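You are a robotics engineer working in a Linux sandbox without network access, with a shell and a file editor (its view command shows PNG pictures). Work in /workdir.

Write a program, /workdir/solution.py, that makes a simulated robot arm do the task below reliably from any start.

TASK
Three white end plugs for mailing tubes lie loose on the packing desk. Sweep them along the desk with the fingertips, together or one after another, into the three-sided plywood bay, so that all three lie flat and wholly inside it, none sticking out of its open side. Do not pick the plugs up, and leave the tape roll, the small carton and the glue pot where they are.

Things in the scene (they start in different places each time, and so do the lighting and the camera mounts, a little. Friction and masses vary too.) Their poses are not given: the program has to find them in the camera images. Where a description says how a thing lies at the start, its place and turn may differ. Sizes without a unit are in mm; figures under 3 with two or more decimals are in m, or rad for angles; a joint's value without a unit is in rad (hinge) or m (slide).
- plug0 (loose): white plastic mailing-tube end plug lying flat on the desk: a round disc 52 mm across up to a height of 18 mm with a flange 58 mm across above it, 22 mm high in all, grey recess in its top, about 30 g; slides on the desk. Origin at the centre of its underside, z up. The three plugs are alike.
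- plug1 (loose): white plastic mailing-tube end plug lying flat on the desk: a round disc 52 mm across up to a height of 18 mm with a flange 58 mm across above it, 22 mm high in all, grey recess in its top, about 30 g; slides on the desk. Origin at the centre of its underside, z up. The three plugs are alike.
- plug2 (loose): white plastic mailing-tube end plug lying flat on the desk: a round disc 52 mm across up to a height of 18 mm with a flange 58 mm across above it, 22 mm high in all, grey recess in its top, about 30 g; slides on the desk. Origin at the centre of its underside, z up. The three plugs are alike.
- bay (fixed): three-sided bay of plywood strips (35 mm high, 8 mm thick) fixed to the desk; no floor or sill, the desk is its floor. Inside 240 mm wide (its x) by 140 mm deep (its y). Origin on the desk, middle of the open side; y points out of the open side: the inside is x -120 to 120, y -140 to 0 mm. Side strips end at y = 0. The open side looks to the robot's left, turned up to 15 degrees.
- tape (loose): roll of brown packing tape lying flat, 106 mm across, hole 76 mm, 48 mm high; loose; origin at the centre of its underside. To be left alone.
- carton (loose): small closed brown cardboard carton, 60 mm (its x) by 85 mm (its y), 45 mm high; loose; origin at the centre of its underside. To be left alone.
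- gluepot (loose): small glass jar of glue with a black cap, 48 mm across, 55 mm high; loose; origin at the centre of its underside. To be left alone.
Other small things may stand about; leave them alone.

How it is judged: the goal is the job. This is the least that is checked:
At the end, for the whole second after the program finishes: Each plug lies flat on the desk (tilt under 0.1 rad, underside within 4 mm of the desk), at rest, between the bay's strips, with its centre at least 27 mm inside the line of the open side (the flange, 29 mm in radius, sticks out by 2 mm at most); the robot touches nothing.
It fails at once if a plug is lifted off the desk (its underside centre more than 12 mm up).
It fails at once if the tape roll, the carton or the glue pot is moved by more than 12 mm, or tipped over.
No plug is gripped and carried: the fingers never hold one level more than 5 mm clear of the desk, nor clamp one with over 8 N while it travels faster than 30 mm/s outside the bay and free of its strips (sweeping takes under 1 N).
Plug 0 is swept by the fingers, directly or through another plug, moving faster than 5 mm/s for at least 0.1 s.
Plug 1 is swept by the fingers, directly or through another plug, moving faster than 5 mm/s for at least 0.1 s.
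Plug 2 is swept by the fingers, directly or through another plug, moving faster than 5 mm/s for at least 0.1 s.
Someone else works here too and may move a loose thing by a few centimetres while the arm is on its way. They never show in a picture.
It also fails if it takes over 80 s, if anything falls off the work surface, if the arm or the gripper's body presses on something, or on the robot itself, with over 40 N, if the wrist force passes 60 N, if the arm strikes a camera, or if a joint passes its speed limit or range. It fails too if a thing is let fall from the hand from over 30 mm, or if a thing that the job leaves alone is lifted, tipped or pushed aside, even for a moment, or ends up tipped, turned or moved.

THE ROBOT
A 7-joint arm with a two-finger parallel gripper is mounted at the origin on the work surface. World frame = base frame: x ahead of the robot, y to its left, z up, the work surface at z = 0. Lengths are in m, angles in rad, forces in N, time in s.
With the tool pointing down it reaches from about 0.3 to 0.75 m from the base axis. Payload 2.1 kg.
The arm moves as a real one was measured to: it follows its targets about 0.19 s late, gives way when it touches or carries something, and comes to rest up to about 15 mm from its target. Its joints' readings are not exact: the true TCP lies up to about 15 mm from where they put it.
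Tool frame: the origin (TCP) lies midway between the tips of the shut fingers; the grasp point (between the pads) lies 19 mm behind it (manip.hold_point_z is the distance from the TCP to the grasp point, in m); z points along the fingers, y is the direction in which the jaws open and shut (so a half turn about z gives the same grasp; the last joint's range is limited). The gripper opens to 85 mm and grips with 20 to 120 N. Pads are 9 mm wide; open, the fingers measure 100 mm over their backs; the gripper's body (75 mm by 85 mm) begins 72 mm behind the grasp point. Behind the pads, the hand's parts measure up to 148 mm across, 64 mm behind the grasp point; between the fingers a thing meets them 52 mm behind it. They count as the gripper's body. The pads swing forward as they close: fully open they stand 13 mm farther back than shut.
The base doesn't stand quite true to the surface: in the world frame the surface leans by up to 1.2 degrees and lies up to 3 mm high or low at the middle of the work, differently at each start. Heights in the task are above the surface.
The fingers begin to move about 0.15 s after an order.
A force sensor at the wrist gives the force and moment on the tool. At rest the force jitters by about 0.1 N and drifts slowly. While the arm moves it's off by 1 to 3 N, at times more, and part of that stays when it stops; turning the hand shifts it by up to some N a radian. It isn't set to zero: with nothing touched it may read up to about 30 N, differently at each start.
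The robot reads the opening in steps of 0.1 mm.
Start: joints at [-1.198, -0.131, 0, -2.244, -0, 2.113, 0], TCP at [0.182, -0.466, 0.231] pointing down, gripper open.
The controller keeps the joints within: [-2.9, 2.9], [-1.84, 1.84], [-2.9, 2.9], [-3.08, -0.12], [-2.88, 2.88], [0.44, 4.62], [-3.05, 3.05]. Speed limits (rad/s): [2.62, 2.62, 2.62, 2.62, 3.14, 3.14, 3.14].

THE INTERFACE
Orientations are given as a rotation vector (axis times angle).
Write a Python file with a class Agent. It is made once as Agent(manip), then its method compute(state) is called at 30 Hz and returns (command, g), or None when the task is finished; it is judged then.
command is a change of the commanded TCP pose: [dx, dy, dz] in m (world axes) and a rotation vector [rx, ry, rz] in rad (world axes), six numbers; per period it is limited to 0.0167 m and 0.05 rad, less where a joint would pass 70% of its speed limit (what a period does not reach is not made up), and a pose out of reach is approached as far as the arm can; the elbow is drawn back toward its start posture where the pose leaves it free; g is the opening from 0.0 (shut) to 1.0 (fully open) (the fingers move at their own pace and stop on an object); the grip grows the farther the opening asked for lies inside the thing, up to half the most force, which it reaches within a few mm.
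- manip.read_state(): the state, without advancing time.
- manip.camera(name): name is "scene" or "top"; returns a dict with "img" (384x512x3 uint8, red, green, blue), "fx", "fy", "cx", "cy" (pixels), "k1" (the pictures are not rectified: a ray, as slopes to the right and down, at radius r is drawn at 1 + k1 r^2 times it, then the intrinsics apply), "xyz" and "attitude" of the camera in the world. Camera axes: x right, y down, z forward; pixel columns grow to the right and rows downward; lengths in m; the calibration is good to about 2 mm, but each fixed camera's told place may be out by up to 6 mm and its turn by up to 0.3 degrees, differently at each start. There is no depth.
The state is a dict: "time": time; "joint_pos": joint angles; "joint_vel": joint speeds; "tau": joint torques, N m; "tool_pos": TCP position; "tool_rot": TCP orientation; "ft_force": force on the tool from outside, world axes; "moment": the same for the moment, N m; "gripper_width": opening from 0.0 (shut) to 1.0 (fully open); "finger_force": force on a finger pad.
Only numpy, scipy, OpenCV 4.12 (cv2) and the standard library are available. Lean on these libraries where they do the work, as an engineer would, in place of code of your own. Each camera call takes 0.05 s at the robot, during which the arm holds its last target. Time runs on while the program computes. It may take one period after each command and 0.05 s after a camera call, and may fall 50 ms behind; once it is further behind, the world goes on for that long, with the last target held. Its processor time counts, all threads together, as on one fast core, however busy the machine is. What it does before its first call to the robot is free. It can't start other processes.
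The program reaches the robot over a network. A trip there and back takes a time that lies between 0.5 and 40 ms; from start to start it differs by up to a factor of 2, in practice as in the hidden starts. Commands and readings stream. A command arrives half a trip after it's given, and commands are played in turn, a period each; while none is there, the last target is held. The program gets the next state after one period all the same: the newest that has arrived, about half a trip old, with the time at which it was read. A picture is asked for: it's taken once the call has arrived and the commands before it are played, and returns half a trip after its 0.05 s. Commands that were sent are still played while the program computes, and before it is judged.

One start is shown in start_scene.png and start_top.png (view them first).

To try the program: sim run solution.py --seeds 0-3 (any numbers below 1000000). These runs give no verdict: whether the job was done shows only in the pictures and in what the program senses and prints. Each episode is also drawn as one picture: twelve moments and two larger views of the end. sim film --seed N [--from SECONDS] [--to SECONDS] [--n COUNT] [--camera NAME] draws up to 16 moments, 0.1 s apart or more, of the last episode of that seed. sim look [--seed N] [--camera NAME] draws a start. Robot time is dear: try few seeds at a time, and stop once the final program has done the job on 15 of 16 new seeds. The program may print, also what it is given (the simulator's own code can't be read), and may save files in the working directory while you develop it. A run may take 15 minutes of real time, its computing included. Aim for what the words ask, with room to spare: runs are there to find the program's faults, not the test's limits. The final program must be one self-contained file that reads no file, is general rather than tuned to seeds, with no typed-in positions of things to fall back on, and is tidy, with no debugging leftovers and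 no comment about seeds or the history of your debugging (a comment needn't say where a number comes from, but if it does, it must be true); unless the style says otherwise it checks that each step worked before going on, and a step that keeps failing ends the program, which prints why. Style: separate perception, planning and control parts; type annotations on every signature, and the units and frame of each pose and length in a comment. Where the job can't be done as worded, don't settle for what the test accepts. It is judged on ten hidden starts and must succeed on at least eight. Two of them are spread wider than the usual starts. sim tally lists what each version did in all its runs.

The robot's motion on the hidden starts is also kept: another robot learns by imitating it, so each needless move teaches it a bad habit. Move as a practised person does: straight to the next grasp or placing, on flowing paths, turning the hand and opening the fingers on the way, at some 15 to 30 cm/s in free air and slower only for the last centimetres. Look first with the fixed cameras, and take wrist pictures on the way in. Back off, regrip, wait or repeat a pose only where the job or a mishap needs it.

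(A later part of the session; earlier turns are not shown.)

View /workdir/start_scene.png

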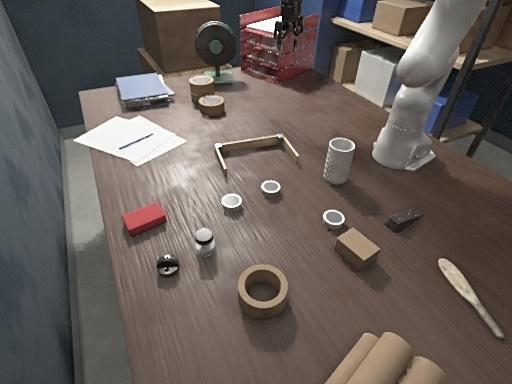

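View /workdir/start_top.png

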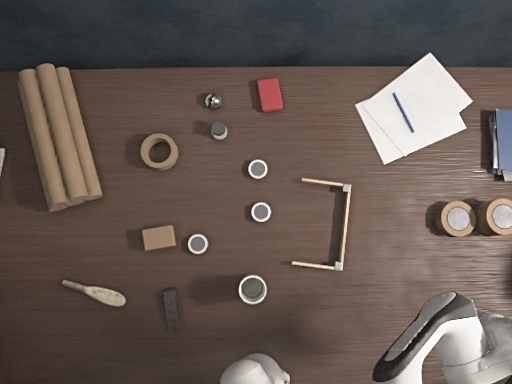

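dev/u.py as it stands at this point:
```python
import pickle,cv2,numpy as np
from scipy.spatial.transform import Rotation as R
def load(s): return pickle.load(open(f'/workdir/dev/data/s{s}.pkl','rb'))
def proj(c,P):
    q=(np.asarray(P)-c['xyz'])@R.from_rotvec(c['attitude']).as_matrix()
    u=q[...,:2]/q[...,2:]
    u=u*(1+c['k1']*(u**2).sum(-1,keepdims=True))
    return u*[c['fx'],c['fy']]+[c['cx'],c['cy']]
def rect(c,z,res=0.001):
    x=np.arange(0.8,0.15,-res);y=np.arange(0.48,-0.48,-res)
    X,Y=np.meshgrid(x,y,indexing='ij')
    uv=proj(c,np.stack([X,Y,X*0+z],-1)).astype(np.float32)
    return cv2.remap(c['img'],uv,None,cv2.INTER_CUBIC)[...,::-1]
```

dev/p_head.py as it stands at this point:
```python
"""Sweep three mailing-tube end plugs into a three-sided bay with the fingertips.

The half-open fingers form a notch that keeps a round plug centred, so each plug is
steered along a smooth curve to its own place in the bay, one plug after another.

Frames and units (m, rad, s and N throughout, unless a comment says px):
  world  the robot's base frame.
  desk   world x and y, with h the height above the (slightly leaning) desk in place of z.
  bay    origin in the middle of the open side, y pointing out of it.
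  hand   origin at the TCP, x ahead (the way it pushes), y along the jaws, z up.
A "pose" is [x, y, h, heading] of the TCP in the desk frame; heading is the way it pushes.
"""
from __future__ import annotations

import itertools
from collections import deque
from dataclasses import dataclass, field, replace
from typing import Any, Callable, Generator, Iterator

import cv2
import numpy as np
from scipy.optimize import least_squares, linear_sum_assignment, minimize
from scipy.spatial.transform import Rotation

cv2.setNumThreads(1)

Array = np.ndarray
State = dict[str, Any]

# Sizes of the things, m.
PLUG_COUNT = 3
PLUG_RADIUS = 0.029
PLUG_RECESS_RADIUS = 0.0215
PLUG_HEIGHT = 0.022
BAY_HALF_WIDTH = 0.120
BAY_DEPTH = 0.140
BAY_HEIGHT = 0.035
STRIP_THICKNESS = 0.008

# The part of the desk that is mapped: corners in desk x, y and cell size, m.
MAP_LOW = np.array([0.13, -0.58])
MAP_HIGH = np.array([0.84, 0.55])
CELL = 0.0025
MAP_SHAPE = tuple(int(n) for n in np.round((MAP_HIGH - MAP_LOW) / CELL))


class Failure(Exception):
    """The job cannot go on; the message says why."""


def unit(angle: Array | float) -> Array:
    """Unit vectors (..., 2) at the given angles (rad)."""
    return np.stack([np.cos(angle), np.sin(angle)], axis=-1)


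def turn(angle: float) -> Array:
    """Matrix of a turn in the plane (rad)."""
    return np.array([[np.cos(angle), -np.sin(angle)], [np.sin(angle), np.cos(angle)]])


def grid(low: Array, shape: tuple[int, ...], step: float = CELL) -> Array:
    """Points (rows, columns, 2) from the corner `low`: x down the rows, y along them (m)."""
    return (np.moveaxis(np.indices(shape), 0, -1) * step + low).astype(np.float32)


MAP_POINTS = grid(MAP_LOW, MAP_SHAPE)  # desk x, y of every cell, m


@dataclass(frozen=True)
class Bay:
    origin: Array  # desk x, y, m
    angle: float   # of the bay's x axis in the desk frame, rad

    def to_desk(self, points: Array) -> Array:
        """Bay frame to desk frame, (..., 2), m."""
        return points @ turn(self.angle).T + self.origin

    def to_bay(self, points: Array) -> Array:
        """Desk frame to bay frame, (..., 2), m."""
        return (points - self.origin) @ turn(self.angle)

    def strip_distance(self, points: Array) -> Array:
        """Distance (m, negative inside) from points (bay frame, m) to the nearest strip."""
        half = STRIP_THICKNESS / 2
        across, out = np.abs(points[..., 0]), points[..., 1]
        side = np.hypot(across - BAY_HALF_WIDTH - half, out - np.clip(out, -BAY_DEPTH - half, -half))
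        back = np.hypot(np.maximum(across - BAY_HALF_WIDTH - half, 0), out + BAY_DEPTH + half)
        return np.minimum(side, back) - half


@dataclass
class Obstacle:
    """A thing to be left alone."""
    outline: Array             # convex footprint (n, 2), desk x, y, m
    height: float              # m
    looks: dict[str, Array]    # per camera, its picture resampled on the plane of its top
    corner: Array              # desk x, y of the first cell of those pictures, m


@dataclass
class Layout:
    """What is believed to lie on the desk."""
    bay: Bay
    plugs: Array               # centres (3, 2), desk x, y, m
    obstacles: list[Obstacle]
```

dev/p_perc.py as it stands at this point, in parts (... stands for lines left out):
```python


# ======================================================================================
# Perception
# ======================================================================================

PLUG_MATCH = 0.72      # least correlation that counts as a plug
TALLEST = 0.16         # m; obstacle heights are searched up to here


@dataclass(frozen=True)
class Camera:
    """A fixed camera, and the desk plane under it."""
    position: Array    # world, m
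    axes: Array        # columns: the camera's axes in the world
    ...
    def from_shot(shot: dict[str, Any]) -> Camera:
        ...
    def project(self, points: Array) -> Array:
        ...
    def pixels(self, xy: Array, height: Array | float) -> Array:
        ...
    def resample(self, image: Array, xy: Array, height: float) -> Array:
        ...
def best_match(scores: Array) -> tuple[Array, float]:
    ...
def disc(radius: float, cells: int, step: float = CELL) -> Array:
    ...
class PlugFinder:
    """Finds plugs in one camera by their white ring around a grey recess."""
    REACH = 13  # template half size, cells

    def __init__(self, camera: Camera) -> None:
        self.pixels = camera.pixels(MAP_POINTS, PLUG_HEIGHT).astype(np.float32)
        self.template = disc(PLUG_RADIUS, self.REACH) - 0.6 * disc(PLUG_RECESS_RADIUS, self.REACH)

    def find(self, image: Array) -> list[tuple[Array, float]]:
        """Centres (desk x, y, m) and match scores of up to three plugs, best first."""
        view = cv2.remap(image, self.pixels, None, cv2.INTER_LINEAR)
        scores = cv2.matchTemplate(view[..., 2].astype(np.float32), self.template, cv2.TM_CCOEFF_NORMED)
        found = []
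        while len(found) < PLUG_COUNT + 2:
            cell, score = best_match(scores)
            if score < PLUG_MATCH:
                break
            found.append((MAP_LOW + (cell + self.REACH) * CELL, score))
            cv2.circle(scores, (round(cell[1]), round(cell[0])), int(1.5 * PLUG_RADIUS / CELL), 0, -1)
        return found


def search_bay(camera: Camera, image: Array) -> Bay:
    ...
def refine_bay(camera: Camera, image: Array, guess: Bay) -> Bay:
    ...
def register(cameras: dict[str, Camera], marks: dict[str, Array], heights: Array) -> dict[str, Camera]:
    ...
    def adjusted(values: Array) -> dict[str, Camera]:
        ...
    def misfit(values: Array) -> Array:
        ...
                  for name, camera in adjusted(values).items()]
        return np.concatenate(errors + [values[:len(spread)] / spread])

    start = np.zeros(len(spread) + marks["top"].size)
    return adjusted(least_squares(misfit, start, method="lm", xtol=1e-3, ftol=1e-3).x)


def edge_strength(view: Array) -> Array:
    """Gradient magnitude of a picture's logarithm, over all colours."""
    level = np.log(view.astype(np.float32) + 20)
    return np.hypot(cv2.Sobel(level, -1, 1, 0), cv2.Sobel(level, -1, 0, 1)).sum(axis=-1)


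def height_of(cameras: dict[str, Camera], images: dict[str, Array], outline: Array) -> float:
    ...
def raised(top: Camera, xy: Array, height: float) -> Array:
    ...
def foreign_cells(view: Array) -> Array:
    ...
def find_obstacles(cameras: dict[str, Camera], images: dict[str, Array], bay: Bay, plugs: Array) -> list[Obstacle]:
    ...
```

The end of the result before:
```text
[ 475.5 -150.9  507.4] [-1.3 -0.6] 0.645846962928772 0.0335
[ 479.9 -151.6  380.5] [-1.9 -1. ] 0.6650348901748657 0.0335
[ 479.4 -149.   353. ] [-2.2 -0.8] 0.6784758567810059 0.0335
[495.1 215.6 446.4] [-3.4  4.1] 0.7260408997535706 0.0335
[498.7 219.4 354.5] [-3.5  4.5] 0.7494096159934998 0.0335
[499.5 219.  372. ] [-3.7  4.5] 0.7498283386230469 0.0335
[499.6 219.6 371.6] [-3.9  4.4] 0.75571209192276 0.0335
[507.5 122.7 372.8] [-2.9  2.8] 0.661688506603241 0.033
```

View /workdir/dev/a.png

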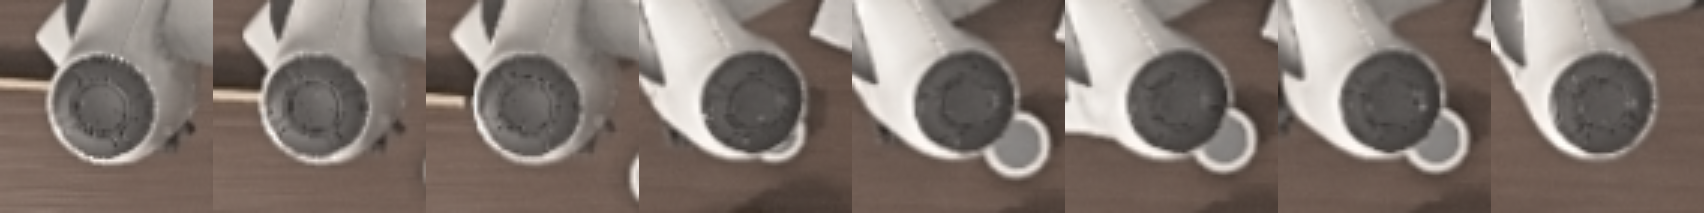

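```bash
cd /workdir/dev; python3 - <<'E'
h=open('p_head.py').read()
h=h.replace('''STRIP_THICKNESS = 0.008
''','''STRIP_THICKNESS = 0.008
TAPE_RADIUS, TAPE_HOLE_RADIUS, TAPE_HEIGHT = 0.053, 0.038, 0.048
CARTON_HALF_SIZE, CARTON_HEIGHT = np.array([0.030, 0.0425]), 0.045
POT_RADIUS, POT_HEIGHT = 0.024, 0.055
''')
a=h.index('@dataclass\nclass Obstacle')
h=h[:a]+'''@dataclass
class Obstacle:
    """A thing to be left alone."""
    outline: Array             # convex footprint (n, 2), desk x, y, m
    height: float              # m
    looks: dict[str, Array] = field(default_factory=dict)  # per camera, its first picture in map cells


# The arm's links as modified Denavit-Hartenberg rows: a (m), d (m), alpha (rad).
LINKS = [(0, 0.333, 0), (0, 0, -np.pi / 2), (0, 0.316, np.pi / 2), (0.0825, 0, np.pi / 2),
         (-0.0825, 0.384, -np.pi / 2), (0, 0, np.pi / 2), (0.088, 0, np.pi / 2)]


def link_frames(joints: Array) -> Array:
    """World poses (7, 4, 4) of the arm's links at the joint angles (rad)."""
    frames = [np.eye(4)]
    for (a, d, alpha), angle in zip(LINKS, joints):
        ca, sa, c, s = np.cos(alpha), np.sin(alpha), np.cos(angle), np.sin(angle)
        frames.append(frames[-1] @ [[c, -s, 0, a], [s * ca, c * ca, -sa, -sa * d],
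                                    [s * sa, c * sa, ca, ca * d], [0, 0, 0, 1]])
    return np.array(frames[1:])


def jacobian(joints: Array, point: Array) -> Array:
    """Shift (m) and turn (rad) of the hand at a world point per joint angle, (6, 7), world axes."""
    frames = link_frames(joints)
    axes = frames[:, :3, 2]
    return np.hstack([np.cross(axes, point - frames[:, :3, 3]), axes]).T
'''
p=open('p_perc.py').read()
p=p.replace('''PLUG_MATCH = 0.72      # least correlation that counts as a plug
TALLEST = 0.16         # m; obstacle heights are searched up to here
''','''PLUG_MATCH = 0.82      # least correlation that counts as a plug
TALLEST = 0.16         # m; the heights of unknown things are searched up to here
NUDGE = 0.005          # m; a thing seen farther than this from its believed place has moved
TRACKING_REACH = 0.08  # m; how far from its believed place an obstacle is looked for
CAP_RADIUS = 0.0335    # m; the dark round cap on top of the wrist, on the tool's axis
CAP_OFFSET = np.array([0.0, -0.055, 0.0])  # its centre in the frame of link 6, m
''').replace('''    def find(self, image: Array) -> list[tuple[Array, float]]:
        """Centres (desk x, y, m) and match scores of up to three plugs, best first."""''','''    def find(self, image: Array) -> Array:
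        """Centres (n, 2) of up to three plugs, desk x, y, m."""''').replace('PLUG_COUNT + 2','PLUG_COUNT').replace('found.append((MAP_LOW + (cell + self.REACH) * CELL, score))','found.append(MAP_LOW + (cell + self.REACH) * CELL)').replace('        return found\n','        return np.reshape(found, (-1, 2))\n')
p=p.replace('CAP_OFFSET = np.array([0.0, -0.055, 0.0])','CAP_OFFSET = np.array([0.088, 0.055, 0.0])')
a=p.index('def edge_strength')
p=p[:a]+'''def cells_around(outline: Array, margin: float) -> Array:
    """A grid of desk points that covers an outline (desk x, y, m) and a margin (m) around it."""
    size = np.round(np.ptp(outline, axis=0) / CELL).astype(int) + 2 * round(margin / CELL) + 1
    return grid(outline.min(axis=0) - round(margin / CELL) * CELL, tuple(size))


def circle(centre: Array, radius: float) -> Array:
    """Outline (n, 2) of a round thing, desk x, y, m."""
    return centre + radius * unit(np.linspace(0, 2 * np.pi, 24, endpoint=False))


def paint(mask: Array, outline: Array, value: int, margin: float = 0.0) -> None:
    """Fill a convex outline (desk x, y, m), grown by `margin` (m), in a map-sized mask."""
    corners = np.round((outline - MAP_LOW)[:, ::-1] / CELL * 16).astype(np.int32)
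    cv2.fillConvexPoly(mask, corners, value, shift=4)
    if margin:
        cv2.polylines(mask, [corners], True, value, round(2 * margin / CELL), shift=4)


def raised(top: Camera, xy: Array, height: float) -> Array:
    """Where a point at `height` really is, if the top camera draws it at xy on the desk (m)."""
    return xy + (top.position[:2] - xy) * height / top.position[2]


def lowered(top: Camera, xy: Array, height: float) -> Array:
    """Where on the desk the top camera draws a point at xy and `height` (m)."""
    return xy + (xy - top.position[:2]) * height / (top.position[2] - height)


def find_brown_thing(top: Camera, image: Array, shapes: list[tuple[Array, Array]], height: float,
                     name: str) -> Obstacle:
    """The best match among (template, outline about its centre) pairs to a light brown top at `height` (m)."""
    view = top.resample(image, MAP_POINTS, height).astype(np.float32)
    brown = np.minimum(view[..., 0] - view[..., 2], 3 * (view[..., 1] - view[..., 2]))
    matches = [best_match(cv2.matchTemplate(brown, template, cv2.TM_CCOEFF_NORMED)) for template, _ in shapes]
    (cell, score), (template, outline) = max(zip(matches, shapes), key=lambda pair: pair[0][1])
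    if score < 0.55:
        raise Failure(f"the {name} was not found in the top picture")
    return Obstacle(outline + MAP_LOW + (cell + len(template) // 2) * CELL, height)


def find_tape(top: Camera, image: Array) -> Obstacle:
    ring = disc(TAPE_RADIUS, 25) - disc(TAPE_HOLE_RADIUS, 25)
    return find_brown_thing(top, image, [(ring, circle(np.zeros(2), TAPE_RADIUS))], TAPE_HEIGHT, "tape roll")


def find_carton(top: Camera, image: Array) -> Obstacle:
    points = grid(np.full(2, -24 * CELL), (49, 49))
    corners = CARTON_HALF_SIZE * [[1, 1], [-1, 1], [-1, -1], [1, -1]]
    shapes = []
    for angle in np.radians(np.arange(0, 180, 7.5)):
        depth = (CARTON_HALF_SIZE - np.abs(points @ turn(angle))).min(axis=-1)
        shapes.append((np.clip(depth / (1.5 * CELL) + 0.5, 0, 1).astype(np.float32), corners @ turn(angle).T))
    return find_brown_thing(top, image, shapes, CARTON_HEIGHT, "carton")


def edge_strength(view: Array) -> Array:
    """Gradient magnitude of a picture's logarithm, over all colours."""
    level = np.log(view.astype(np.float32) + 20)
    return np.hypot(cv2.Sobel(level, -1, 1, 0), cv2.Sobel(level, -1, 0, 1)).sum(axis=-1)


def find_blobs(top: Camera, image: Array, bay: Bay, known: list[Obstacle]) -> list[Array]:
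    """Convex outlines (as drawn on the desk, m) of other things, told from desk and shadows by hue."""
    view = top.resample(image, MAP_POINTS, 0.0)
    level = np.log(cv2.GaussianBlur(view.astype(np.float32), (0, 0), 1.0) + 8)
    warmth, yellowness = level[..., 0] - level[..., 2], level[..., 1] - level[..., 2]
    small = cv2.resize(view[..., 1], None, fx=0.25, fy=0.25)
    lit = view[..., 1] / (1.0 + cv2.resize(cv2.medianBlur(small, 21), MAP_SHAPE[::-1]))
    desk_warmth, desk_yellowness = np.median(warmth[::4, ::4]), np.median(yellowness[::4, ::4])
    grey = warmth < 0.55 * desk_warmth
    tan = (yellowness > desk_yellowness) & (lit > 1.3)
    coloured = np.abs(warmth - yellowness - desk_warmth + desk_yellowness) > 0.3
    mask = (grey | tan | coloured).astype(np.uint8)
    bay_corners = bay.to_desk(np.array([[1, 0], [-1, 0], [-1, -1], [1, -1]]) * [BAY_HALF_WIDTH, BAY_DEPTH])
    paint(mask, lowered(top, bay_corners, BAY_HEIGHT / 2), 0, 0.02)
    for thing in known:
        for height in (0.0, thing.height):
            paint(mask, lowered(top, thing.outline, height), 0, 0.007)
    mask = cv2.morphologyEx(mask, cv2.MORPH_OPEN, np.ones((4, 4), np.uint8), anchor=(2, 2))
    edges = cv2.dilate(edge_strength(view), np.ones((5, 5), np.uint8))
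    blobs = []
    for contour in cv2.findContours(mask, cv2.RETR_EXTERNAL, cv2.CHAIN_APPROX_NONE)[0]:
        columns, rows = contour[:, 0].T
        hull = cv2.convexHull(contour)
        is_robot = rows.min() == 0
        is_glare = np.percentile(edges[rows, columns], 50) < 2.5
        if not is_robot and not is_glare and cv2.contourArea(hull) * CELL ** 2 > 0.02 ** 2:
            blobs.append(MAP_LOW + hull[:, 0, ::-1] * CELL)
    return blobs


def pick_pot(cameras: dict[str, Camera], images: dict[str, Array], blobs: list[Array]) -> tuple[int, Obstacle]:
    """The blob that is the glue pot: of its size, with a black cap over a pale jar in the side view."""
    top, scene = cameras["top"], cameras["scene"]
    best_contrast, best = 30.0, None
    for index, blob in enumerate(blobs):
        middle, radius = cv2.minEnclosingCircle(blob.astype(np.float32))
        if not 0.7 * POT_RADIUS < radius < 1.7 * POT_RADIUS:
            continue
        centre = raised(top, np.array(middle), POT_HEIGHT / 2)
        toward = scene.position[:2] - centre
        front = centre + 0.9 * POT_RADIUS * unit(np.arctan2(toward[1], toward[0]) + np.linspace(-0.5, 0.5, 7))
        shade = [scene.resample(images["scene"], front[None], h).mean() for h in np.arange(0.01, 0.06, 0.005)]
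        contrast = max(shade[:5]) - min(shade[6:])
        if contrast > best_contrast:
            best_contrast, best = contrast, (index, Obstacle(circle(centre, POT_RADIUS + 0.002), POT_HEIGHT))
    if best is None:
        raise Failure("the glue pot was not found")
    return best


def height_of(cameras: dict[str, Camera], images: dict[str, Array], blob: Array) -> float:
    """Height (m) at which the edges of a blob (as drawn on the desk, m) coincide in both cameras."""
    points = cells_around(blob, 2 * CELL)
    if len(points) > 40:
        points = points[::2, ::2]
    from_above = edge_strength(cameras["top"].resample(images["top"], points, 0.0))
    heights = np.arange(0.0, TALLEST, 0.004)
    scores = [cv2.matchTemplate(
        edge_strength(cameras["scene"].resample(images["scene"], raised(cameras["top"], points, height), height)),
        from_above, cv2.TM_CCOEFF_NORMED)[0, 0] for height in heights]
    return float(heights[np.argmax(scores)])


def find_obstacles(cameras: dict[str, Camera], images: dict[str, Array], bay: Bay, plugs: Array) -> list[Obstacle]:
    """Everything that stands on the desk but the bay and the plugs."""
    top = cameras["top"]
    obstacles = [find_tape(top, images["top"]), find_carton(top, images["top"])]
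    known = obstacles + [Obstacle(circle(plug, PLUG_RADIUS), PLUG_HEIGHT) for plug in plugs]
    blobs = find_blobs(top, images["top"], bay, known)
    index, pot = pick_pot(cameras, images, blobs)
    obstacles.append(pot)
    for blob in blobs[:index] + blobs[index + 1:]:
        height = height_of(cameras, images, blob)
        is_paper = height < 0.015 and np.ptp(blob, axis=0).min() > 0.13
        if not is_paper:
            both = np.vstack([blob, raised(top, blob, height)]).astype(np.float32)
            obstacles.append(Obstacle(cv2.convexHull(both)[:, 0].astype(float), height))
    for thing in obstacles:
        points = cells_around(thing.outline, 2 * CELL)
        thing.looks = {name: camera.resample(images[name], points, thing.height) for name, camera in cameras.items()}
    return obstacles


def find_cap(top: Camera, image: Array, expected: Array) -> Array | None:
    """Pixel of the centre of the wrist's cap, expected near a world point (m); None if not seen."""
    step, reach = 0.002, 19
    level = replace(top, plane=np.zeros(3))
    corner = expected[:2] - (reach + 14) * step
    shade = np.minimum(image[..., 1], 170).astype(np.float32)
    view = level.resample(shade, grid(corner, (2 * (reach + 14) + 1,) * 2, step), expected[2])
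    rim = disc(CAP_RADIUS + 0.004, reach, step) - 1.4 * disc(CAP_RADIUS, reach, step)
    cell, _ = best_match(cv2.matchTemplate(view, rim, cv2.TM_CCOEFF_NORMED))
    centre = corner + (cell + reach) * step
    rays, radii = unit(np.linspace(0, 2 * np.pi, 48, endpoint=False)), CAP_RADIUS + np.linspace(-0.007, 0.007, 29)
    profiles = level.resample(shade, centre + rays[:, None] * radii[:, None], expected[2])
    rise = profiles[:, 6:] - profiles[:, :-6]
    edge = radii[3:-3][rise.argmax(axis=1)] - CAP_RADIUS
    good = rise.max(axis=1) > 15
    model = np.column_stack([rays, np.ones(len(rays))])
    for tolerance in (0.003, 0.002, 0.0015):
        if good.sum() < 26:
            return None
        fit = np.linalg.lstsq(model[good], edge[good], rcond=None)[0]
        good &= np.abs(model @ fit - edge) < tolerance
    return level.pixels(centre + fit[:2], expected[2])


class HandFilter:
    """Kalman filter for how far the true hand lies from where the joints' readings put it.

    Its state: seven joint offsets (rad), and a shift (m) and turn (rad) of the base against the cameras.
    """
    SPREAD = np.array([0.004] * 7 + [0.004] * 3 + [0.004] * 3)

    def __init__(self) -> None:
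        self.mean = np.zeros(13)
        self.covariance = np.diag(self.SPREAD ** 2)

    @staticmethod
    def sensitivity(joints: Array, point: Array) -> Array:
        """Error (world, m) of a point of the hand (world, m) per unit of state, (3, 13)."""
        return np.hstack([jacobian(joints, point)[:3], np.eye(3), np.cross(np.eye(3), point).T])

    def error(self, joints: Array, point: Array) -> Array:
        """True minus read position of a point of the hand, world, m."""
        return self.sensitivity(joints, point) @ self.mean

    def update(self, model: Array, surprise: Array, noise: float) -> None:
        """Take in a measurement that differs by `surprise` from its prediction; outliers are dropped."""
        spread = model @ self.covariance @ model.T + noise ** 2 * np.eye(len(model))
        if surprise @ np.linalg.solve(spread, surprise) < 30:
            gain = self.covariance @ model.T @ np.linalg.inv(spread)
            self.mean = self.mean + gain @ surprise
            self.covariance = self.covariance - gain @ model @ self.covariance

    def doubt_height(self) -> None:
        """Forget how high the hand is."""
        self.covariance[9, 9] += 0.01 ** 2


class Perception:
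    """Keeps the bay, the plugs, the obstacles and the hand's true place up to date."""

    def __init__(self, shots: dict[str, dict[str, Any]]) -> None:
        images = {name: shot["img"] for name, shot in shots.items()}
        told = {name: Camera.from_shot(shot) for name, shot in shots.items()}
        rough = refine_bay(told["top"], images["top"], search_bay(told["top"], images["top"]))
        self.cameras = self.calibrate(told, images, rough)
        self.finders = {name: PlugFinder(camera) for name, camera in self.cameras.items()}
        self.bay = refine_bay(self.cameras["top"], images["top"], rough)
        self.plugs = self.finders["top"].find(images["top"])  # centres (3, 2), desk x, y, m
        if len(self.plugs) < PLUG_COUNT:
            raise Failure(f"only {len(self.plugs)} plugs were found in the top picture")
        self.obstacles = find_obstacles(self.cameras, images, self.bay, self.plugs)
        self.hand = HandFilter()

    @staticmethod
    def calibrate(told: dict[str, Camera], images: dict[str, Array], rough: Bay) -> dict[str, Camera]:
        """Register the cameras on the plugs that both see and on the bay's back corners."""
        plugs = {name: PlugFinder(camera).find(images[name]) for name, camera in told.items()}
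        pairs = np.nonzero(np.linalg.norm(plugs["top"][:, None] - plugs["scene"], axis=-1) < 0.035)
        corners = np.array([[-BAY_HALF_WIDTH, -BAY_DEPTH], [BAY_HALF_WIDTH, -BAY_DEPTH]])
        marks = {name: np.vstack([plugs[name][chosen], refine_bay(told[name], images[name], rough).to_desk(corners)])
                 for name, chosen in zip(("top", "scene"), pairs)}
        return register(told, marks, np.array([PLUG_HEIGHT] * len(pairs[0]) + [BAY_HEIGHT] * 2))

    def desk_level(self, xy: Array) -> float:
        """World z (m) of the desk at x, y (m)."""
        return float(self.cameras["top"].plane @ [1, *xy])

    def hand_position(self, state: State) -> Array:
        """The TCP's true x, y, h in the desk frame, m."""
        position = state["tool_pos"] + self.hand.error(state["joint_pos"], state["tool_pos"])
        return position - [0, 0, self.desk_level(position[:2])]

    def see_plugs(self, name: str, image: Array) -> dict[int, Array]:
        """Centres (desk x, y, m) of the plugs in view, by the index of the believed plug that each is."""
        found = self.finders[name].find(image)
        distance = np.linalg.norm(self.plugs[:, None] - found, axis=-1)
        return {int(index): found[column] for index, column in zip(*linear_sum_assignment(np.sqrt(distance)))}

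    def track_obstacles(self, name: str, image: Array) -> bool:
        """Follow obstacles that someone has shifted; True if any was."""
        shifted = False
        for thing in self.obstacles:
            if np.ptp(thing.outline, axis=0).max() > 0.13:
                continue
            points = cells_around(thing.outline, 2 * CELL + TRACKING_REACH)
            view = self.cameras[name].resample(image, points, thing.height)
            scores = cv2.matchTemplate(view, thing.looks[name], cv2.TM_CCOEFF_NORMED)
            cell, score = best_match(scores)
            middle = len(scores) // 2
            shift = (cell - middle) * CELL
            if np.linalg.norm(shift) > NUDGE and score > max(0.75, scores[middle, middle] + 0.15):
                thing.outline = thing.outline + shift
                shifted = True
        return shifted

    def see_wrist(self, image: Array, joints: Array, speed: float) -> None:
        """Correct the hand's place by the wrist's cap in a top picture taken at `speed` (m/s)."""
        top = self.cameras["top"]
        read = (link_frames(joints)[5] @ [*CAP_OFFSET, 1])[:3]
        expected = read + self.hand.error(joints, read)
        pixel = find_cap(top, image, expected)
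        if pixel is not None:
            slope = (top.project(expected + 1e-3 * np.eye(3)) - top.project(expected)).T / 1e-3  # px per m
            self.hand.update(slope @ self.hand.sensitivity(joints, read), pixel - top.project(expected),
                             0.5 + 2.0 * speed)

    def feel_desk(self, state: State, tip_drop: float, noise: float) -> None:
        """Correct the hand's height: the TCP is now `tip_drop` above the desk, give or take `noise` (m)."""
        model = self.hand.sensitivity(state["joint_pos"], state["tool_pos"])[2:]
        self.hand.update(model, tip_drop - self.hand_position(state)[2:], noise)
'''
open('../solution.py','w').write(h+p)
E
cat >> ../solution.py <<'E'


# ======================================================================================
# Planning
# ======================================================================================

PERIOD = 1 / 30           # s
OPENING = 0.47            # share of the full opening: 40 mm between the pads
NOTCH_DEPTH = 0.0255      # m from the TCP ahead to the centre of a plug seated between the fingers
TIP_DROP = -0.002         # m; h of the TCP when the half-open fingertips touch the desk
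SWEEP_HEIGHT = TIP_DROP + 0.009  # m; h of the TCP while it sweeps
# Upright cylinders that hold the half-open hand: y and bottom z in the hand frame, and radius, m.
HAND_PARTS = np.array([(-0.025, 0.0, 0.009), (0.025, 0.0, 0.009),        # fingertips
                       (-0.040, 0.042, 0.017), (0.040, 0.042, 0.017),    # finger links
                       (-0.052, 0.072, 0.020), (0.052, 0.072, 0.020),    # knuckles
                       (0.0, 0.072, 0.048)])                             # body
WANTED_ROOM = 0.030       # m of clearance beyond which a path gains nothing
LEAST_ROOM = 0.004        # m of clearance below which a sweep is not tried
BAY_CREDIT = 0.010        # m added to clearances from the bay, which may be brushed
PLUG_CREDIT = 0.020       # m added to clearances from other plugs, which may be brushed
REACH = (0.33, 0.77)      # m from the base's axis
WRIST_RANGE = 2.8         # rad the hand may be turned from the arm's own direction
# Places for the three plugs (bay frame, m); the later sets keep nearer to the robot.
PLACE_SETS = np.array([[(-0.066, -0.075), (0.0, -0.075), (0.066, -0.075)],
                       [(-0.076, -0.075), (-0.013, -0.070), (0.050, -0.056)],
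                       [(-0.076, -0.062), (-0.020, -0.100), (0.024, -0.052)]])
FLY_SPEED, SWEEP_SPEED, NEAR_SPEED, TOUCH_SPEED = 0.28, 0.16, 0.08, 0.035  # m/s
TURN_SPEED = 1.2          # rad/s


@dataclass
class Sweep:
    """One plug's way into the bay."""
    plug: int
    centres: Array   # the plug's path (n, 2), desk x, y, m
    poses: Array     # the hand's path (n + 1, 4); the first pose stands off behind the plug
    room: float      # least clearance from obstacles and bay, m


@dataclass
class Curves:
    """Candidate sweeps of one plug to one place."""
    centres: Array    # (m, n, 2), desk x, y, m
    headings: Array   # (m, n), rad
    standoff: Array   # (m,), m

    def poses(self) -> Array:
        """Hand poses (m, n + 1, 4), with the yaw along the heading."""
        ahead = unit(self.headings)
        xy = self.centres - NOTCH_DEPTH * ahead
        poses = np.concatenate([xy, np.full_like(xy[..., :1], SWEEP_HEIGHT), self.headings[..., None]], axis=-1)
        first = poses[:, :1].copy()
        first[:, 0, :2] -= self.standoff[:, None] * ahead[:, 0]
        return np.concatenate([first, poses], axis=1)


def hand_part_centres(poses: Array) -> Array:
    """Desk x, y (..., parts, 2) of the hand's parts at poses (..., 4), m."""
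    across = unit(poses[..., 3] + np.pi / 2)
    return poses[..., None, :2] + across[..., None, :] * HAND_PARTS[:, :1].astype(poses.dtype)


def gap(beside: Array, above: Array) -> Array:
    """Distance (m) of two upright bodies from their level and vertical gaps; negative if they overlap."""
    return np.where(above > 0, np.hypot(np.maximum(beside, 0), above), beside)


def room_from_plug(centre: Array, parts: Array, heights: Array) -> Array:
    """Clearance (m) between a plug and the hand, given its part centres and the TCP's h (desk frame, m)."""
    beside = np.hypot(parts[..., 0] - centre[0], parts[..., 1] - centre[1]) - PLUG_RADIUS - HAND_PARTS[:, 2]
    return gap(beside, heights[..., None] + HAND_PARTS[:, 1] - PLUG_HEIGHT).min(axis=-1)


class RoomMap:
    """Distance maps of the bay and of the obstacles in three classes of height."""

    def __init__(self, bay: Bay, obstacles: list[Obstacle]) -> None:
        layers = [bay.strip_distance(bay.to_bay(MAP_POINTS))]
        tops = [BAY_HEIGHT]
        for low, high in ((-1.0, 0.03), (0.03, POT_HEIGHT), (POT_HEIGHT, np.inf)):
            free = np.ones(MAP_SHAPE, np.uint8)
            members = [thing for thing in obstacles if low < thing.height <= high]
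            for thing in members:
                paint(free, thing.outline, 0)
            layers.append(np.minimum(cv2.distanceTransform(free, cv2.DIST_L2, 5) * CELL, 1.0))
            tops.append(max([0.03] + [thing.height for thing in members]))
        self.distances = np.dstack(layers).astype(np.float32)  # m
        self.tops = np.array(tops, np.float32)                 # m
        self.credits = np.array([BAY_CREDIT, 0, 0, 0], np.float32)

    def around(self, xy: Array, radius: Array | float, bottom: Array | float) -> Array:
        """Clearance (m) of upright cylinders at desk x, y (m, n, ..., 2) whose bottoms are at h (m)."""
        cells = ((xy - MAP_LOW) / CELL).astype(np.float32).reshape(len(xy), -1, 2)
        distances = cv2.remap(self.distances, cells[..., 1], cells[..., 0], cv2.INTER_LINEAR,
                              borderMode=cv2.BORDER_REPLICATE).reshape(*xy.shape[:-1], -1)
        return np.min([gap(distances[..., layer] - np.float32(radius), np.float32(bottom) - top) + credit
                       for layer, (top, credit) in enumerate(zip(self.tops, self.credits))], axis=0)

    def of_hand(self, poses: Array) -> Array:
        """Clearance (m) of the hand at poses (m, n, 4)."""
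        return self.around(hand_part_centres(poses), HAND_PARTS[:, 2], poses[..., 2:3] + HAND_PARTS[:, 1]).min(axis=-1)

    def of_sweep(self, poses: Array, centres: Array) -> Array:
        """Clearance (m) of hand (m, n + 1, 4) and plug (m, n, 2) along sweeps."""
        room = self.of_hand(poses)
        room[:, 1:] = np.minimum(room[:, 1:], self.around(centres, PLUG_RADIUS, 0.0))
        return room


def bezier(controls: Array, count: int) -> tuple[Array, Array]:
    """Points (m, count, 2) and headings (m, count) of cubic curves with control points (m, 4, 2), m."""
    u = np.linspace(0, 1, count)[:, None]
    v = 1 - u
    points = np.hstack([v ** 3, 3 * v * v * u, 3 * v * u * u, u ** 3]) @ controls
    tangents = np.hstack([v * v, 2 * v * u, u * u]) @ np.diff(controls, axis=1)
    backward = np.unwrap(np.arctan2(tangents[:, ::-1, 1], tangents[:, ::-1, 0]), axis=1)
    return points, backward[:, ::-1]


def candidate_controls(start: Array, place: Array, bay: Bay) -> tuple[Array, Array]:
    """Control points (m, 4, 2) and stand-offs (m,) of curves from a plug to a place (desk x, y, m)."""
    inward = bay.angle - np.pi / 2
    span = max(np.linalg.norm(place - start), 0.04)
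    direct = np.arctan2(*(place - start)[::-1])
    swerves = np.radians([0, *(s * a for a in (10, 20, 32, 45, 60, 75, 90, 110, 135) for s in (1, -1))])
    leave, out, arrive, into = (axis.ravel() for axis in np.meshgrid(
        direct + swerves, [min(0.05, 0.25 * span), 0.3 * span, 0.3 * span + 0.09],
        inward + np.radians([-22, 0, 22]), [0.3 * span, 0.3 * span + 0.13]))
    controls = np.stack([np.broadcast_to(start, (len(leave), 2)), start + out[:, None] * unit(leave),
                         place - into[:, None] * unit(arrive), np.broadcast_to(place, (len(leave), 2))], axis=1)
    return controls, np.full(len(leave), 0.02)


def crowding(room: Array) -> Array:
    """Cost, as m of extra path, of the clearances (m, n) along sweeps (m)."""
    lack = np.maximum(1 - room / WANTED_ROOM, 0) ** 2
    return 1.2 * lack.max(axis=1) + 1.5 * lack.mean(axis=1)


class Options:
    """The candidate sweeps of one plug to one place, with their costs as m of path."""
    SAMPLES = 24

    def __init__(self, start: Array, place: Array, bay: Bay, room_map: RoomMap) -> None:
        self.controls, self.standoff = candidate_controls(start, place, bay)
        curves = Curves(*bezier(self.controls, self.SAMPLES), self.standoff)
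        self.centres, self.poses = curves.centres.astype(np.float32), curves.poses().astype(np.float32)
        self.tips = hand_part_centres(self.poses)[:, :, :2]
        room = room_map.of_sweep(self.poses, self.centres)
        self.room = room.min(axis=1)
        steps = np.linalg.norm(np.diff(self.centres, axis=1), axis=-1)
        turns = np.abs(np.diff(curves.headings, axis=1))
        radius = np.linalg.norm(self.poses[..., :2], axis=-1)
        overreach = np.maximum(np.maximum(radius - REACH[1], REACH[0] - radius), 0).max(axis=1)
        self.cost = (steps.sum(axis=1) + 0.05 * turns.sum(axis=1) + 0.003 * (turns ** 2 / (steps + 1e-4)).sum(axis=1)
                     + crowding(room) + 10 * overreach + 100 * (self.room < LEAST_ROOM) + 100 * (turns.max(axis=1) > 0.8))
        self.wrist = self.poses[..., 3] - np.arctan2(self.poses[..., 1], self.poses[..., 0])  # rad

    def cost_of_plug_at(self, centre: Array) -> Array:
        """Extra cost of another plug lying at desk x, y (m)."""
        centre = centre.astype(np.float32)
        room = np.linalg.norm(self.tips - centre, axis=-1).min(axis=-1) - PLUG_RADIUS - HAND_PARTS[0, 2]
        room[:, 1:] = np.minimum(room[:, 1:], np.linalg.norm(self.centres - centre, axis=-1) - 2 * PLUG_RADIUS)
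        room[:, 0] -= 0.008  # landing on a plug is worse than brushing it
        return crowding(room + PLUG_CREDIT)

    def sweep(self, plug: int, choice: int, flip: float) -> Sweep:
        """The chosen candidate, finely sampled, with `flip` (rad) added to the hand's yaw."""
        curves = Curves(*bezier(self.controls[choice, None], 80), self.standoff[choice, None])
        return Sweep(plug, curves.centres[0], curves.poses()[0] + [0, 0, 0, flip], float(self.room[choice]))


def free_places(bay: Bay, settled: Array) -> Array:
    """Places (desk x, y, m) in the bay that are within reach and not taken by the settled plugs."""
    sets = bay.to_desk(PLACE_SETS)
    farthest = np.linalg.norm(sets, axis=-1).max(axis=1)
    places = sets[np.argmin(np.maximum(farthest, REACH[1] + 0.005))]
    _, taken = linear_sum_assignment(np.linalg.norm(settled[:, None] - places, axis=-1) ** 2)
    return np.delete(places, taken, axis=0)


def plan_sweeps(hand: Array, bay: Bay, plugs: Array, waiting: list[int], room_map: RoomMap) -> list[Sweep]:
    """Choose the order, places and curves for the waiting plugs, starting from the pose `hand`."""
    settled = np.delete(plugs, waiting, axis=0)
    places = free_places(bay, settled)
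    spots = range(len(places))
    options, fixed, by_plug, by_place = {}, {}, {}, {}
    for plug, spot in itertools.product(waiting, spots):
        option = options[plug, spot] = Options(plugs[plug], places[spot], bay, room_map)
        fixed[plug, spot] = option.cost + sum(option.cost_of_plug_at(centre) for centre in settled)
        by_plug[plug, spot] = {other: option.cost_of_plug_at(plugs[other]) for other in waiting if other != plug}
        by_place[plug, spot] = {other: option.cost_of_plug_at(places[other]) for other in spots if other != spot}
    best_cost, best = np.inf, []
    for flip in (0.0, np.pi):
        barred = {key: 100 * (np.abs(option.wrist + flip).max(axis=1) > WRIST_RANGE) for key, option in options.items()}
        for order, filling in itertools.product(itertools.permutations(waiting), itertools.permutations(spots)):
            total, chosen, pose = 0.0, [], hand
            for rank, key in enumerate(zip(order, filling)):
                starts = options[key].poses[:, 0]
                cost = (fixed[key] + barred[key] + sum(by_plug[key][other] for other in order[rank + 1:])
                        + sum(by_place[key][other] for other in filling[:rank])
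                        + 0.6 * np.hypot(starts[:, 0] - pose[0], starts[:, 1] - pose[1])
                        + 0.06 * np.abs(starts[:, 3] + flip - pose[3]))
                choice = int(np.argmin(cost))
                total += cost[choice] * (1 + 0.05 * (len(order) - rank))  # roomy sweeps first
                chosen.append((key, choice, flip, cost[choice]))
                pose = options[key].poses[choice, -1] + [0, 0, 0, flip]
            if total < best_cost:
                best_cost, best = total, chosen
    if best[0][3] >= 100:
        raise Failure("no plug can be swept to the bay without touching something")
    return [options[key].sweep(key[0], choice, flip) for key, choice, flip, cost in
            itertools.takewhile(lambda item: item[3] < 100, best)]


def plan_flight(start: Array, end: Array, plugs: Array, room_map: RoomMap) -> Array:
    """Poses (n, 4) of the shortest arch from pose to pose that clears everything on the desk."""
    length = np.linalg.norm(end[:2] - start[:2])
    quarter = np.linspace(0, np.pi / 2, 16)
    arches = []
    for top, rise, fall in itertools.product((0.0, 0.04, 0.055, 0.07, 0.09, 0.12, 0.16, 0.2),
                                             (0.02, 0.06, 0.15, 1.0), (0.01, 0.03, 0.06, 0.15, 1.0)):
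        top = max(top, start[2], end[2])
        rise, fall = rise * (top > start[2] + 0.005), fall * (top > end[2] + 0.005)
        rise, fall = np.array([rise, fall]) * min(1.0, length / (rise + fall + 1e-9)) / (length + 1e-9)
        share = np.concatenate([rise * (1 - np.cos(quarter)), np.linspace(rise, 1 - fall, 26)[1:-1],
                                1 - fall * (1 - np.sin(quarter))])
        arch = start + share[:, None] * (end - start)
        arch[:, 2] = np.concatenate([start[2] + (top - start[2]) * np.sin(quarter), np.full(24, top),
                                     end[2] + (top - end[2]) * np.cos(quarter)])
        arches.append(arch)
    arches = np.array(arches)
    parts = hand_part_centres(arches)
    room = np.min([room_map.of_hand(arches)] + [room_from_plug(c, parts, arches[..., 2]) for c in plugs], axis=0)
    wanted = np.full_like(room, WANTED_ROOM)
    for index in (0, -1):  # near its ends an arch cannot have much more room than they have
        away = np.linalg.norm(arches[..., :3] - arches[:, index, None, :3], axis=-1)
        wanted = np.minimum(wanted, room[:, index, None] + 0.25 * np.maximum(away - 0.02, 0))
    lengths = np.linalg.norm(np.diff(arches[..., :3], axis=1), axis=-1).sum(axis=1)
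    return arches[np.argmin(lengths + 20 * np.maximum(wanted - room, 0).max(axis=1))]


def distance_along(path: Array) -> Array:
    """Length (m) of a path of poses up to each of them."""
    return np.concatenate([[0], np.cumsum(np.linalg.norm(np.diff(path[:, :3], axis=0), axis=1))])


def timed(path: Array, speeds: Array | float) -> Array:
    """Poses, one a period, along a path at the speeds (m/s) given for its poses."""
    speeds = np.broadcast_to(speeds, len(path))
    durations = np.maximum(np.diff(distance_along(path)) * 2 / (speeds[1:] + speeds[:-1]),
                           np.abs(np.diff(path[:, 3])) / TURN_SPEED)
    clock = np.concatenate([[0], np.cumsum(durations + 1e-6)])
    ticks = np.linspace(0, clock[-1], max(round(clock[-1] / PERIOD), 1) + 1)[1:]
    return np.column_stack([np.interp(ticks, clock, column) for column in path.T])


def time_flight(path: Array) -> Array:
    """A flight, quick but for its first and last centimetres."""
    along = distance_along(path)
    ramp = np.minimum(1.5 * NEAR_SPEED + 4 * along, NEAR_SPEED + 2.5 * (along[-1] - along))
    return timed(path, np.minimum(ramp, FLY_SPEED))


def time_sweep(sweep: Sweep) -> Array:
    """A sweep that meets the plug gently and slows down in the bay."""
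    along = distance_along(sweep.poses)
    ramp = NEAR_SPEED + 1.5 * np.maximum(np.minimum(along - along[1] - 0.01, along[-1] - along), 0)
    return timed(sweep.poses, np.minimum(ramp, SWEEP_SPEED))


# ======================================================================================
# Control
# ======================================================================================

MAX_STEP, MAX_TURN = 0.0165, 0.049  # m and rad per period
# How far each joint trails its target through dry friction, rad.
STICTION = np.array([0.007, 0.013, 0.006, 0.011, 0.016, 0.018, 0.013])
STICTION_TRAVEL = 0.006   # rad of joint motion over which that lead is built up
LAG, INERTIA = 0.185, 0.014  # the arm follows as INERTIA x'' + LAG x' + x = target; s and s^2
FEEDBACK_GAIN = 2.5       # 1/s
SMOOTHING = np.hanning(13)[1:-1] / np.hanning(13).sum()


def pointing_down(yaw: float) -> Rotation:
    """World orientation of the tool when it points down with its x axis at `yaw` (rad)."""
    return Rotation.from_euler("xz", [np.pi, yaw])


class Servo:
    """Turns a stream of poses into commands that the sticky, lagging arm follows closely."""

    def __init__(self, state: State, perception: Perception) -> None:
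        self.perception = perception
        self.position = np.array(state["tool_pos"])              # commanded, world, m
        self.orientation = Rotation.from_rotvec(state["tool_rot"])  # commanded, world
        ahead = self.orientation.apply([1, 0, 0])
        pose = np.append(perception.hand_position(state), np.arctan2(ahead[1], ahead[0]))
        self.recent = deque([pose] * len(SMOOTHING), maxlen=len(SMOOTHING))  # poses asked for
        self.offset = np.zeros(3)                  # hand error in use, world, m
        self.goal = self.as_read(pose)             # world x, y, z (m) and yaw (rad), as the joints read it
        self.expected, self.rate = self.goal.copy(), np.zeros(4)  # the same for a frictionless arm
        self.drag = np.zeros(7)                    # share of each joint's stiction being made up for
        self.trim = np.zeros(6)                    # integrated tracking error, world, m and rad
        self.time = state["time"]

    @property
    def pose(self) -> Array:
        """The pose last asked for."""
        return self.recent[-1]

    def as_read(self, pose: Array) -> Array:
        """World x, y, z (m) and yaw (rad) that the joints read when the hand truly is at `pose`."""
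        return pose + np.append([0, 0, self.perception.desk_level(pose[:2])] - self.offset, 0)

    def halt(self, state: State) -> None:
        """Drop what was asked for and stay where the hand now is."""
        self.offset = self.perception.hand.error(state["joint_pos"], state["tool_pos"])
        pose = np.append(self.perception.hand_position(state), self.expected[3])
        self.recent.extend([pose] * len(SMOOTHING))
        self.goal = self.as_read(pose)
        self.expected, self.rate = self.goal.copy(), np.zeros(4)
        self.drag[:] = 0

    def command(self, state: State, pose: Array) -> Array:
        """The command (world, m and rad) that carries on toward `pose`."""
        elapsed, self.time = state["time"] - self.time, state["time"]
        steps = max(round(elapsed / 0.01), 1)
        for _ in range(steps):
            self.rate += (self.goal - self.expected - LAG * self.rate) / INERTIA * elapsed / steps
            self.expected += self.rate * elapsed / steps
        error = np.append(self.expected[:3] - state["tool_pos"],
                          (pointing_down(self.expected[3]) * Rotation.from_rotvec(state["tool_rot"]).inv()).as_rotvec())
        limit = np.repeat([0.015, 0.04], 3)
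        self.trim = np.clip(self.trim + FEEDBACK_GAIN * PERIOD * error * np.repeat([1, 0.4], 3), -limit, limit)

        self.recent.append(pose)
        self.offset += 0.15 * (self.perception.hand.error(state["joint_pos"], state["tool_pos"]) - self.offset)
        goal = self.as_read(SMOOTHING @ np.array(self.recent))
        change, self.goal = goal - self.goal, goal
        arm = jacobian(state["joint_pos"], state["tool_pos"])
        motion = np.linalg.pinv(arm) @ [*change[:3], 0, 0, change[3]]
        self.drag += (np.sign(motion) - self.drag) * np.minimum(np.abs(motion) / STICTION_TRAVEL, 0.35)
        lead = arm @ (STICTION * self.drag) + self.trim

        step = goal[:3] + lead[:3] - self.position
        twist = (Rotation.from_rotvec(lead[3:]) * pointing_down(goal[3]) * self.orientation.inv()).as_rotvec()
        step *= min(1.0, MAX_STEP / (np.linalg.norm(step) + 1e-12))
        twist *= min(1.0, MAX_TURN / (np.linalg.norm(twist) + 1e-12))
        self.position = self.position + step
        self.orientation = Rotation.from_rotvec(twist) * self.orientation
        return np.append(step, twist)


class ForceGauge:
    """The force on the tool (world, N) against what the sensor read in free air."""

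    def __init__(self) -> None:
        self.readings: deque[Array] = deque(maxlen=16)
        self.zero = np.zeros(3)

    def add(self, state: State) -> None:
        self.readings.append(np.asarray(state["ft_force"]))

    def tare(self) -> None:
        """Take the last half second, but for its latest readings, as free air."""
        self.zero = np.median(list(self.readings)[:max(len(self.readings) - 4, 1)], axis=0)

    @property
    def force(self) -> Array:
        return np.mean(list(self.readings)[-2:], axis=0) - self.zero


# ======================================================================================
# The job
# ======================================================================================

TOUCH_FORCE = 3.5         # N upward that means the fingertips rest on something
SCRAPE_FORCE = 5.0        # N upward that means they rub the desk in a sweep
BUMP_FORCE = 12.0         # N that means the hand is blocked
TOUCH_START, TOUCH_END = 0.016, -0.028  # m; h between which the desk is felt for
SETTLED_DEPTH = 0.036     # m that a plug's centre must lie inside the bay's open side
MAX_TRIES = 4             # sweeps of one plug
TIME_LIMIT = 72.0         # s

Steps = Generator[Array, None, bool]  # yields a pose each period; returns whether the step worked


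class Agent:
    """Surveys the desk, sweeps the plugs in one after another, and checks the result."""

    def __init__(self, manip: Any) -> None:
        self.manip = manip
        self.gauge = ForceGauge()
        self.state: State = {}
        self.steps = self.job()
        self.plan: list[Sweep] = []
        self.swept: set[int] = set()
        self.tries = [0] * PLUG_COUNT
        self.knows_height = False

    def compute(self, state: State) -> tuple[Array, float] | None:
        self.state = state
        self.gauge.add(state)
        try:
            if state["time"] > TIME_LIMIT:
                raise Failure("time ran out")
            pose = next(self.steps)
        except StopIteration:
            print("Done: all three plugs were seen inside the bay.")
            return None
        except Failure as failure:
            print(f"Stopped: {failure}.")
            return None
        return self.servo.command(self.state, pose), OPENING

    def job(self) -> Iterator[Array]:
        self.perception = Perception({name: self.manip.camera(name) for name in ("top", "scene")})
        self.room_map = RoomMap(self.perception.bay, self.perception.obstacles)
        self.servo = Servo(self.state, self.perception)
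        while True:
            while self.waiting():
                if not self.plan:
                    self.plan = plan_sweeps(self.servo.pose, self.perception.bay, self.perception.plugs,
                                            self.waiting(), self.room_map)
                sweep = self.plan[0]
                if (yield from self.approach(sweep)) and (yield from self.push(sweep)):
                    self.plan = self.plan[1:]
                else:
                    self.plan = []
            if (yield from self.withdraw_and_check()):
                return

    def waiting(self) -> list[int]:
        """The plugs that have yet to be swept well inside the bay."""
        x, y = self.perception.bay.to_bay(self.perception.plugs).T
        inside = (np.abs(x) < BAY_HALF_WIDTH) & (-BAY_DEPTH < y) & (y < -SETTLED_DEPTH)
        return [plug for plug in range(PLUG_COUNT) if not (inside[plug] and plug in self.swept)]

    def count_try(self, plug: int) -> None:
        self.tries[plug] += 1
        if self.tries[plug] > MAX_TRIES:
            raise Failure(f"a plug is still not in the bay after {MAX_TRIES} tries")

    def look(self, name: str) -> tuple[dict[int, Array], bool]:
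        """Take a picture; returns the plugs seen (desk x, y, m) and whether an obstacle has shifted."""
        before = self.state
        image = self.manip.camera(name)["img"]
        self.state = self.manip.read_state()
        if name == "top":
            speed = np.linalg.norm(self.servo.rate[:3])
            self.perception.see_wrist(image, self.state["joint_pos"], speed)
        shifted = self.perception.track_obstacles(name, image)
        if shifted:
            self.room_map = RoomMap(self.perception.bay, self.perception.obstacles)
        return self.perception.see_plugs(name, image), shifted

    def note_plugs(self, seen: dict[int, Array]) -> bool:
        """Believe what was seen; True if that upsets the plan."""
        waiting = self.waiting()
        moved = False
        for plug, centre in seen.items():
            shift = np.linalg.norm(centre - self.perception.plugs[plug])
            if shift > (NUDGE if plug in waiting else 0.0):
                self.perception.plugs[plug] = centre
                moved |= plug in waiting or shift > 3 * NUDGE
        if set(self.waiting()) - set(waiting):
            self.knows_height = False  # the fingers may have passed over it
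        return moved or self.waiting() != waiting

    def approach(self, sweep: Sweep) -> Steps:
        """Fly to just behind the plug, looking on the way that all is still as planned."""
        end = sweep.poses[0].copy()
        if not self.knows_height:
            end[2] = TOUCH_START
        flight = time_flight(plan_flight(self.servo.pose, end, self.perception.plugs, self.room_map))
        looks = {len(flight) - lead: name for lead, name in ((62, "top"), (40, "top"), (22, "top"), (10, "scene"), (1, "top"))}
        for tick, pose in enumerate(flight):
            if tick in looks:
                seen, shifted = self.look(looks[tick])
                if self.note_plugs(seen) or shifted:
                    return False
            self.gauge.tare()
            if np.linalg.norm(self.gauge.force) > BUMP_FORCE:
                yield from self.recoil(sweep.plug)
                return False
            yield pose
        self.count_try(sweep.plug)
        return self.knows_height or (yield from self.touch_desk(sweep))

    def touch_desk(self, sweep: Sweep) -> Steps:
        """Set the fingertips lightly on the desk, to learn how high the hand really is."""
        start = self.servo.pose
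        for pose in timed(np.array([start, [*start[:2], TOUCH_END, start[3]]]), TOUCH_SPEED):
            self.gauge.tare()
            if self.gauge.force[2] > TOUCH_FORCE:
                break
            yield pose
        else:
            raise Failure("the fingertips did not find the desk")
        if self.perception.hand_position(self.state)[2] > TIP_DROP + 0.8 * PLUG_HEIGHT:
            yield from self.recoil(sweep.plug)
            return False
        self.perception.hand.doubt_height()
        self.perception.feel_desk(self.state, TIP_DROP, 0.0005)
        self.servo.halt(self.state)
        self.knows_height = True
        yield from timed(np.array([self.servo.pose, sweep.poses[0]]), NEAR_SPEED)
        return True

    def push(self, sweep: Sweep) -> Steps:
        """Steer the plug along its curve, then leave it."""
        forward = np.sign(unit(sweep.poses[0, 3]) @ (sweep.centres[0] - sweep.poses[0, :2]))
        poses = time_sweep(sweep)
        worked = True
        for tick, pose in enumerate(poses):
            ahead = forward * unit(self.servo.expected[3])
            carried = self.perception.hand_position(self.state)[:2] + NOTCH_DEPTH * ahead
            if np.linalg.norm(self.gauge.force[:2]) > BUMP_FORCE or self.gauge.force[2] > 2 * BUMP_FORCE:
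                self.servo.halt(self.state)
                worked = False
                break
            if self.gauge.force[2] > SCRAPE_FORCE and tick > 10 and tick % 8 == 0:
                self.perception.feel_desk(self.state, TIP_DROP, 0.003)
            if tick % 24 == 23:
                self.perception.plugs[sweep.plug] = carried
                seen, shifted = self.look("top" if tick % 48 == 47 else "scene")
            yield pose
        last = self.servo.pose
        ahead = forward * unit(last[3])
        self.perception.plugs[sweep.plug] = last[:2] + NOTCH_DEPTH * ahead
        self.swept.add(sweep.plug)
        yield from [last] * 3
        yield from timed(np.array([last, last + [*(-0.012 * ahead), 0.008, 0]]), NEAR_SPEED)
        return worked

    def recoil(self, plug: int) -> Iterator[Array]:
        """Rise from something that the hand met unexpectedly, and look again."""
        self.count_try(plug)
        self.servo.halt(self.state)
        here = self.servo.pose
        yield from timed(np.array([here, here + [0, 0, 0.06, 0]]), SWEEP_SPEED)
        yield from self.settle()
        for name in ("scene", "top"):
            self.note_plugs(self.look(name)[0])

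    def settle(self) -> Iterator[Array]:
        """Let the arm catch up with the last pose asked for."""
        yield from [self.servo.pose] * (len(SMOOTHING) + 3)

    def withdraw_and_check(self) -> Steps:
        """Draw the hand up and out of the top camera's way; True if all plugs are seen in the bay."""
        bay = self.perception.bay
        for distance in (0.08, 0.2):  # m out from the open side
            across = bay.to_bay(self.servo.pose[:2])[0]
            end = np.array([*bay.to_desk(np.array([across, distance])), 0.1, self.servo.pose[3]])
            yield from time_flight(plan_flight(self.servo.pose, end, self.perception.plugs, self.room_map))
            yield from self.settle()
            seen = {}
            for name in ("top", "scene"):
                if len(seen) < PLUG_COUNT:
                    now_seen = self.look(name)[0]
                    self.note_plugs(now_seen)
                    seen |= now_seen
            if self.waiting() or len(seen) == PLUG_COUNT:
                self.plan = []
                return not self.waiting()
        raise Failure("not all plugs can be seen, so the result is unchecked")
E
cat > t7.py <<'E'
from u import *
import sys,time; sys.path.insert(0,'/workdir')
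from solution import *
import solution as S
np.set_printoptions(precision=1,suppress=True,linewidth=200)
def px(p): return (((p-MAP_LOW)/CELL)[...,::-1]*1.4).round().astype(np.int32)
def draw(P,img,plan):
    v=cv2.resize(P.cameras['top'].resample(img,MAP_POINTS,.04)[...,::-1],None,fx=1.4,fy=1.4)
    for o in P.obstacles:
        pts=px(o.outline); cv2.polylines(v,[pts],True,(0,255,0)); cv2.putText(v,'%.0f'%(o.height*1e3),tuple(pts.mean(0).astype(int)),0,.5,(0,255,255),1)
    for s,c in zip(plan,((0,0,255),(0,255,255),(255,128,0))):
        cv2.polylines(v,[px(s.centres)],False,c)
        for p,r in zip(hand_part_centres(s.poses[0])[:4],HAND_PARTS[:,2]): cv2.circle(v,tuple(px(p)),int(r/CELL*1.4),c)
        cv2.circle(v,tuple(px(s.centres[-1])),16,c)
    return v
if __name__=='__main__':
  outs=[]
  for s in range(16):
    d=load(s);t=time.process_time()
    P=Perception({n:d[n] for n in('top','scene')});t1=time.process_time()
    rm=RoomMap(P.bay,P.obstacles);t2=time.process_time()
    h=np.array([.18,-.465,.23,-1.2]);plan=plan_sweeps(h,P.bay,P.plugs,[0,1,2],rm);t3=time.process_time()
    f=plan_flight(h,plan[0].poses[0],P.plugs,rm);t4=time.process_time()
    f2=plan_flight(plan[0].poses[-1],plan[1].poses[0],P.plugs,rm)
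    print(s,np.diff([t,t1,t2,t3,t4])*1e3,[(round(x.room*1e3),np.degrees(x.poses[[0,-1],3]).round()) for x in plan],f2[:,2].max())
    outs.append(draw(P,d['top']['img'],plan))
  for k in range(2):cv2.imwrite('ab'[k]+'.png',np.vstack([np.hstack((outs[8*k:8*k+8]+[outs[0]*0])[i*3:i*3+3]) for i in range(3)]))
E
OMP_NUM_THREADS=1 python3 t7.py
```

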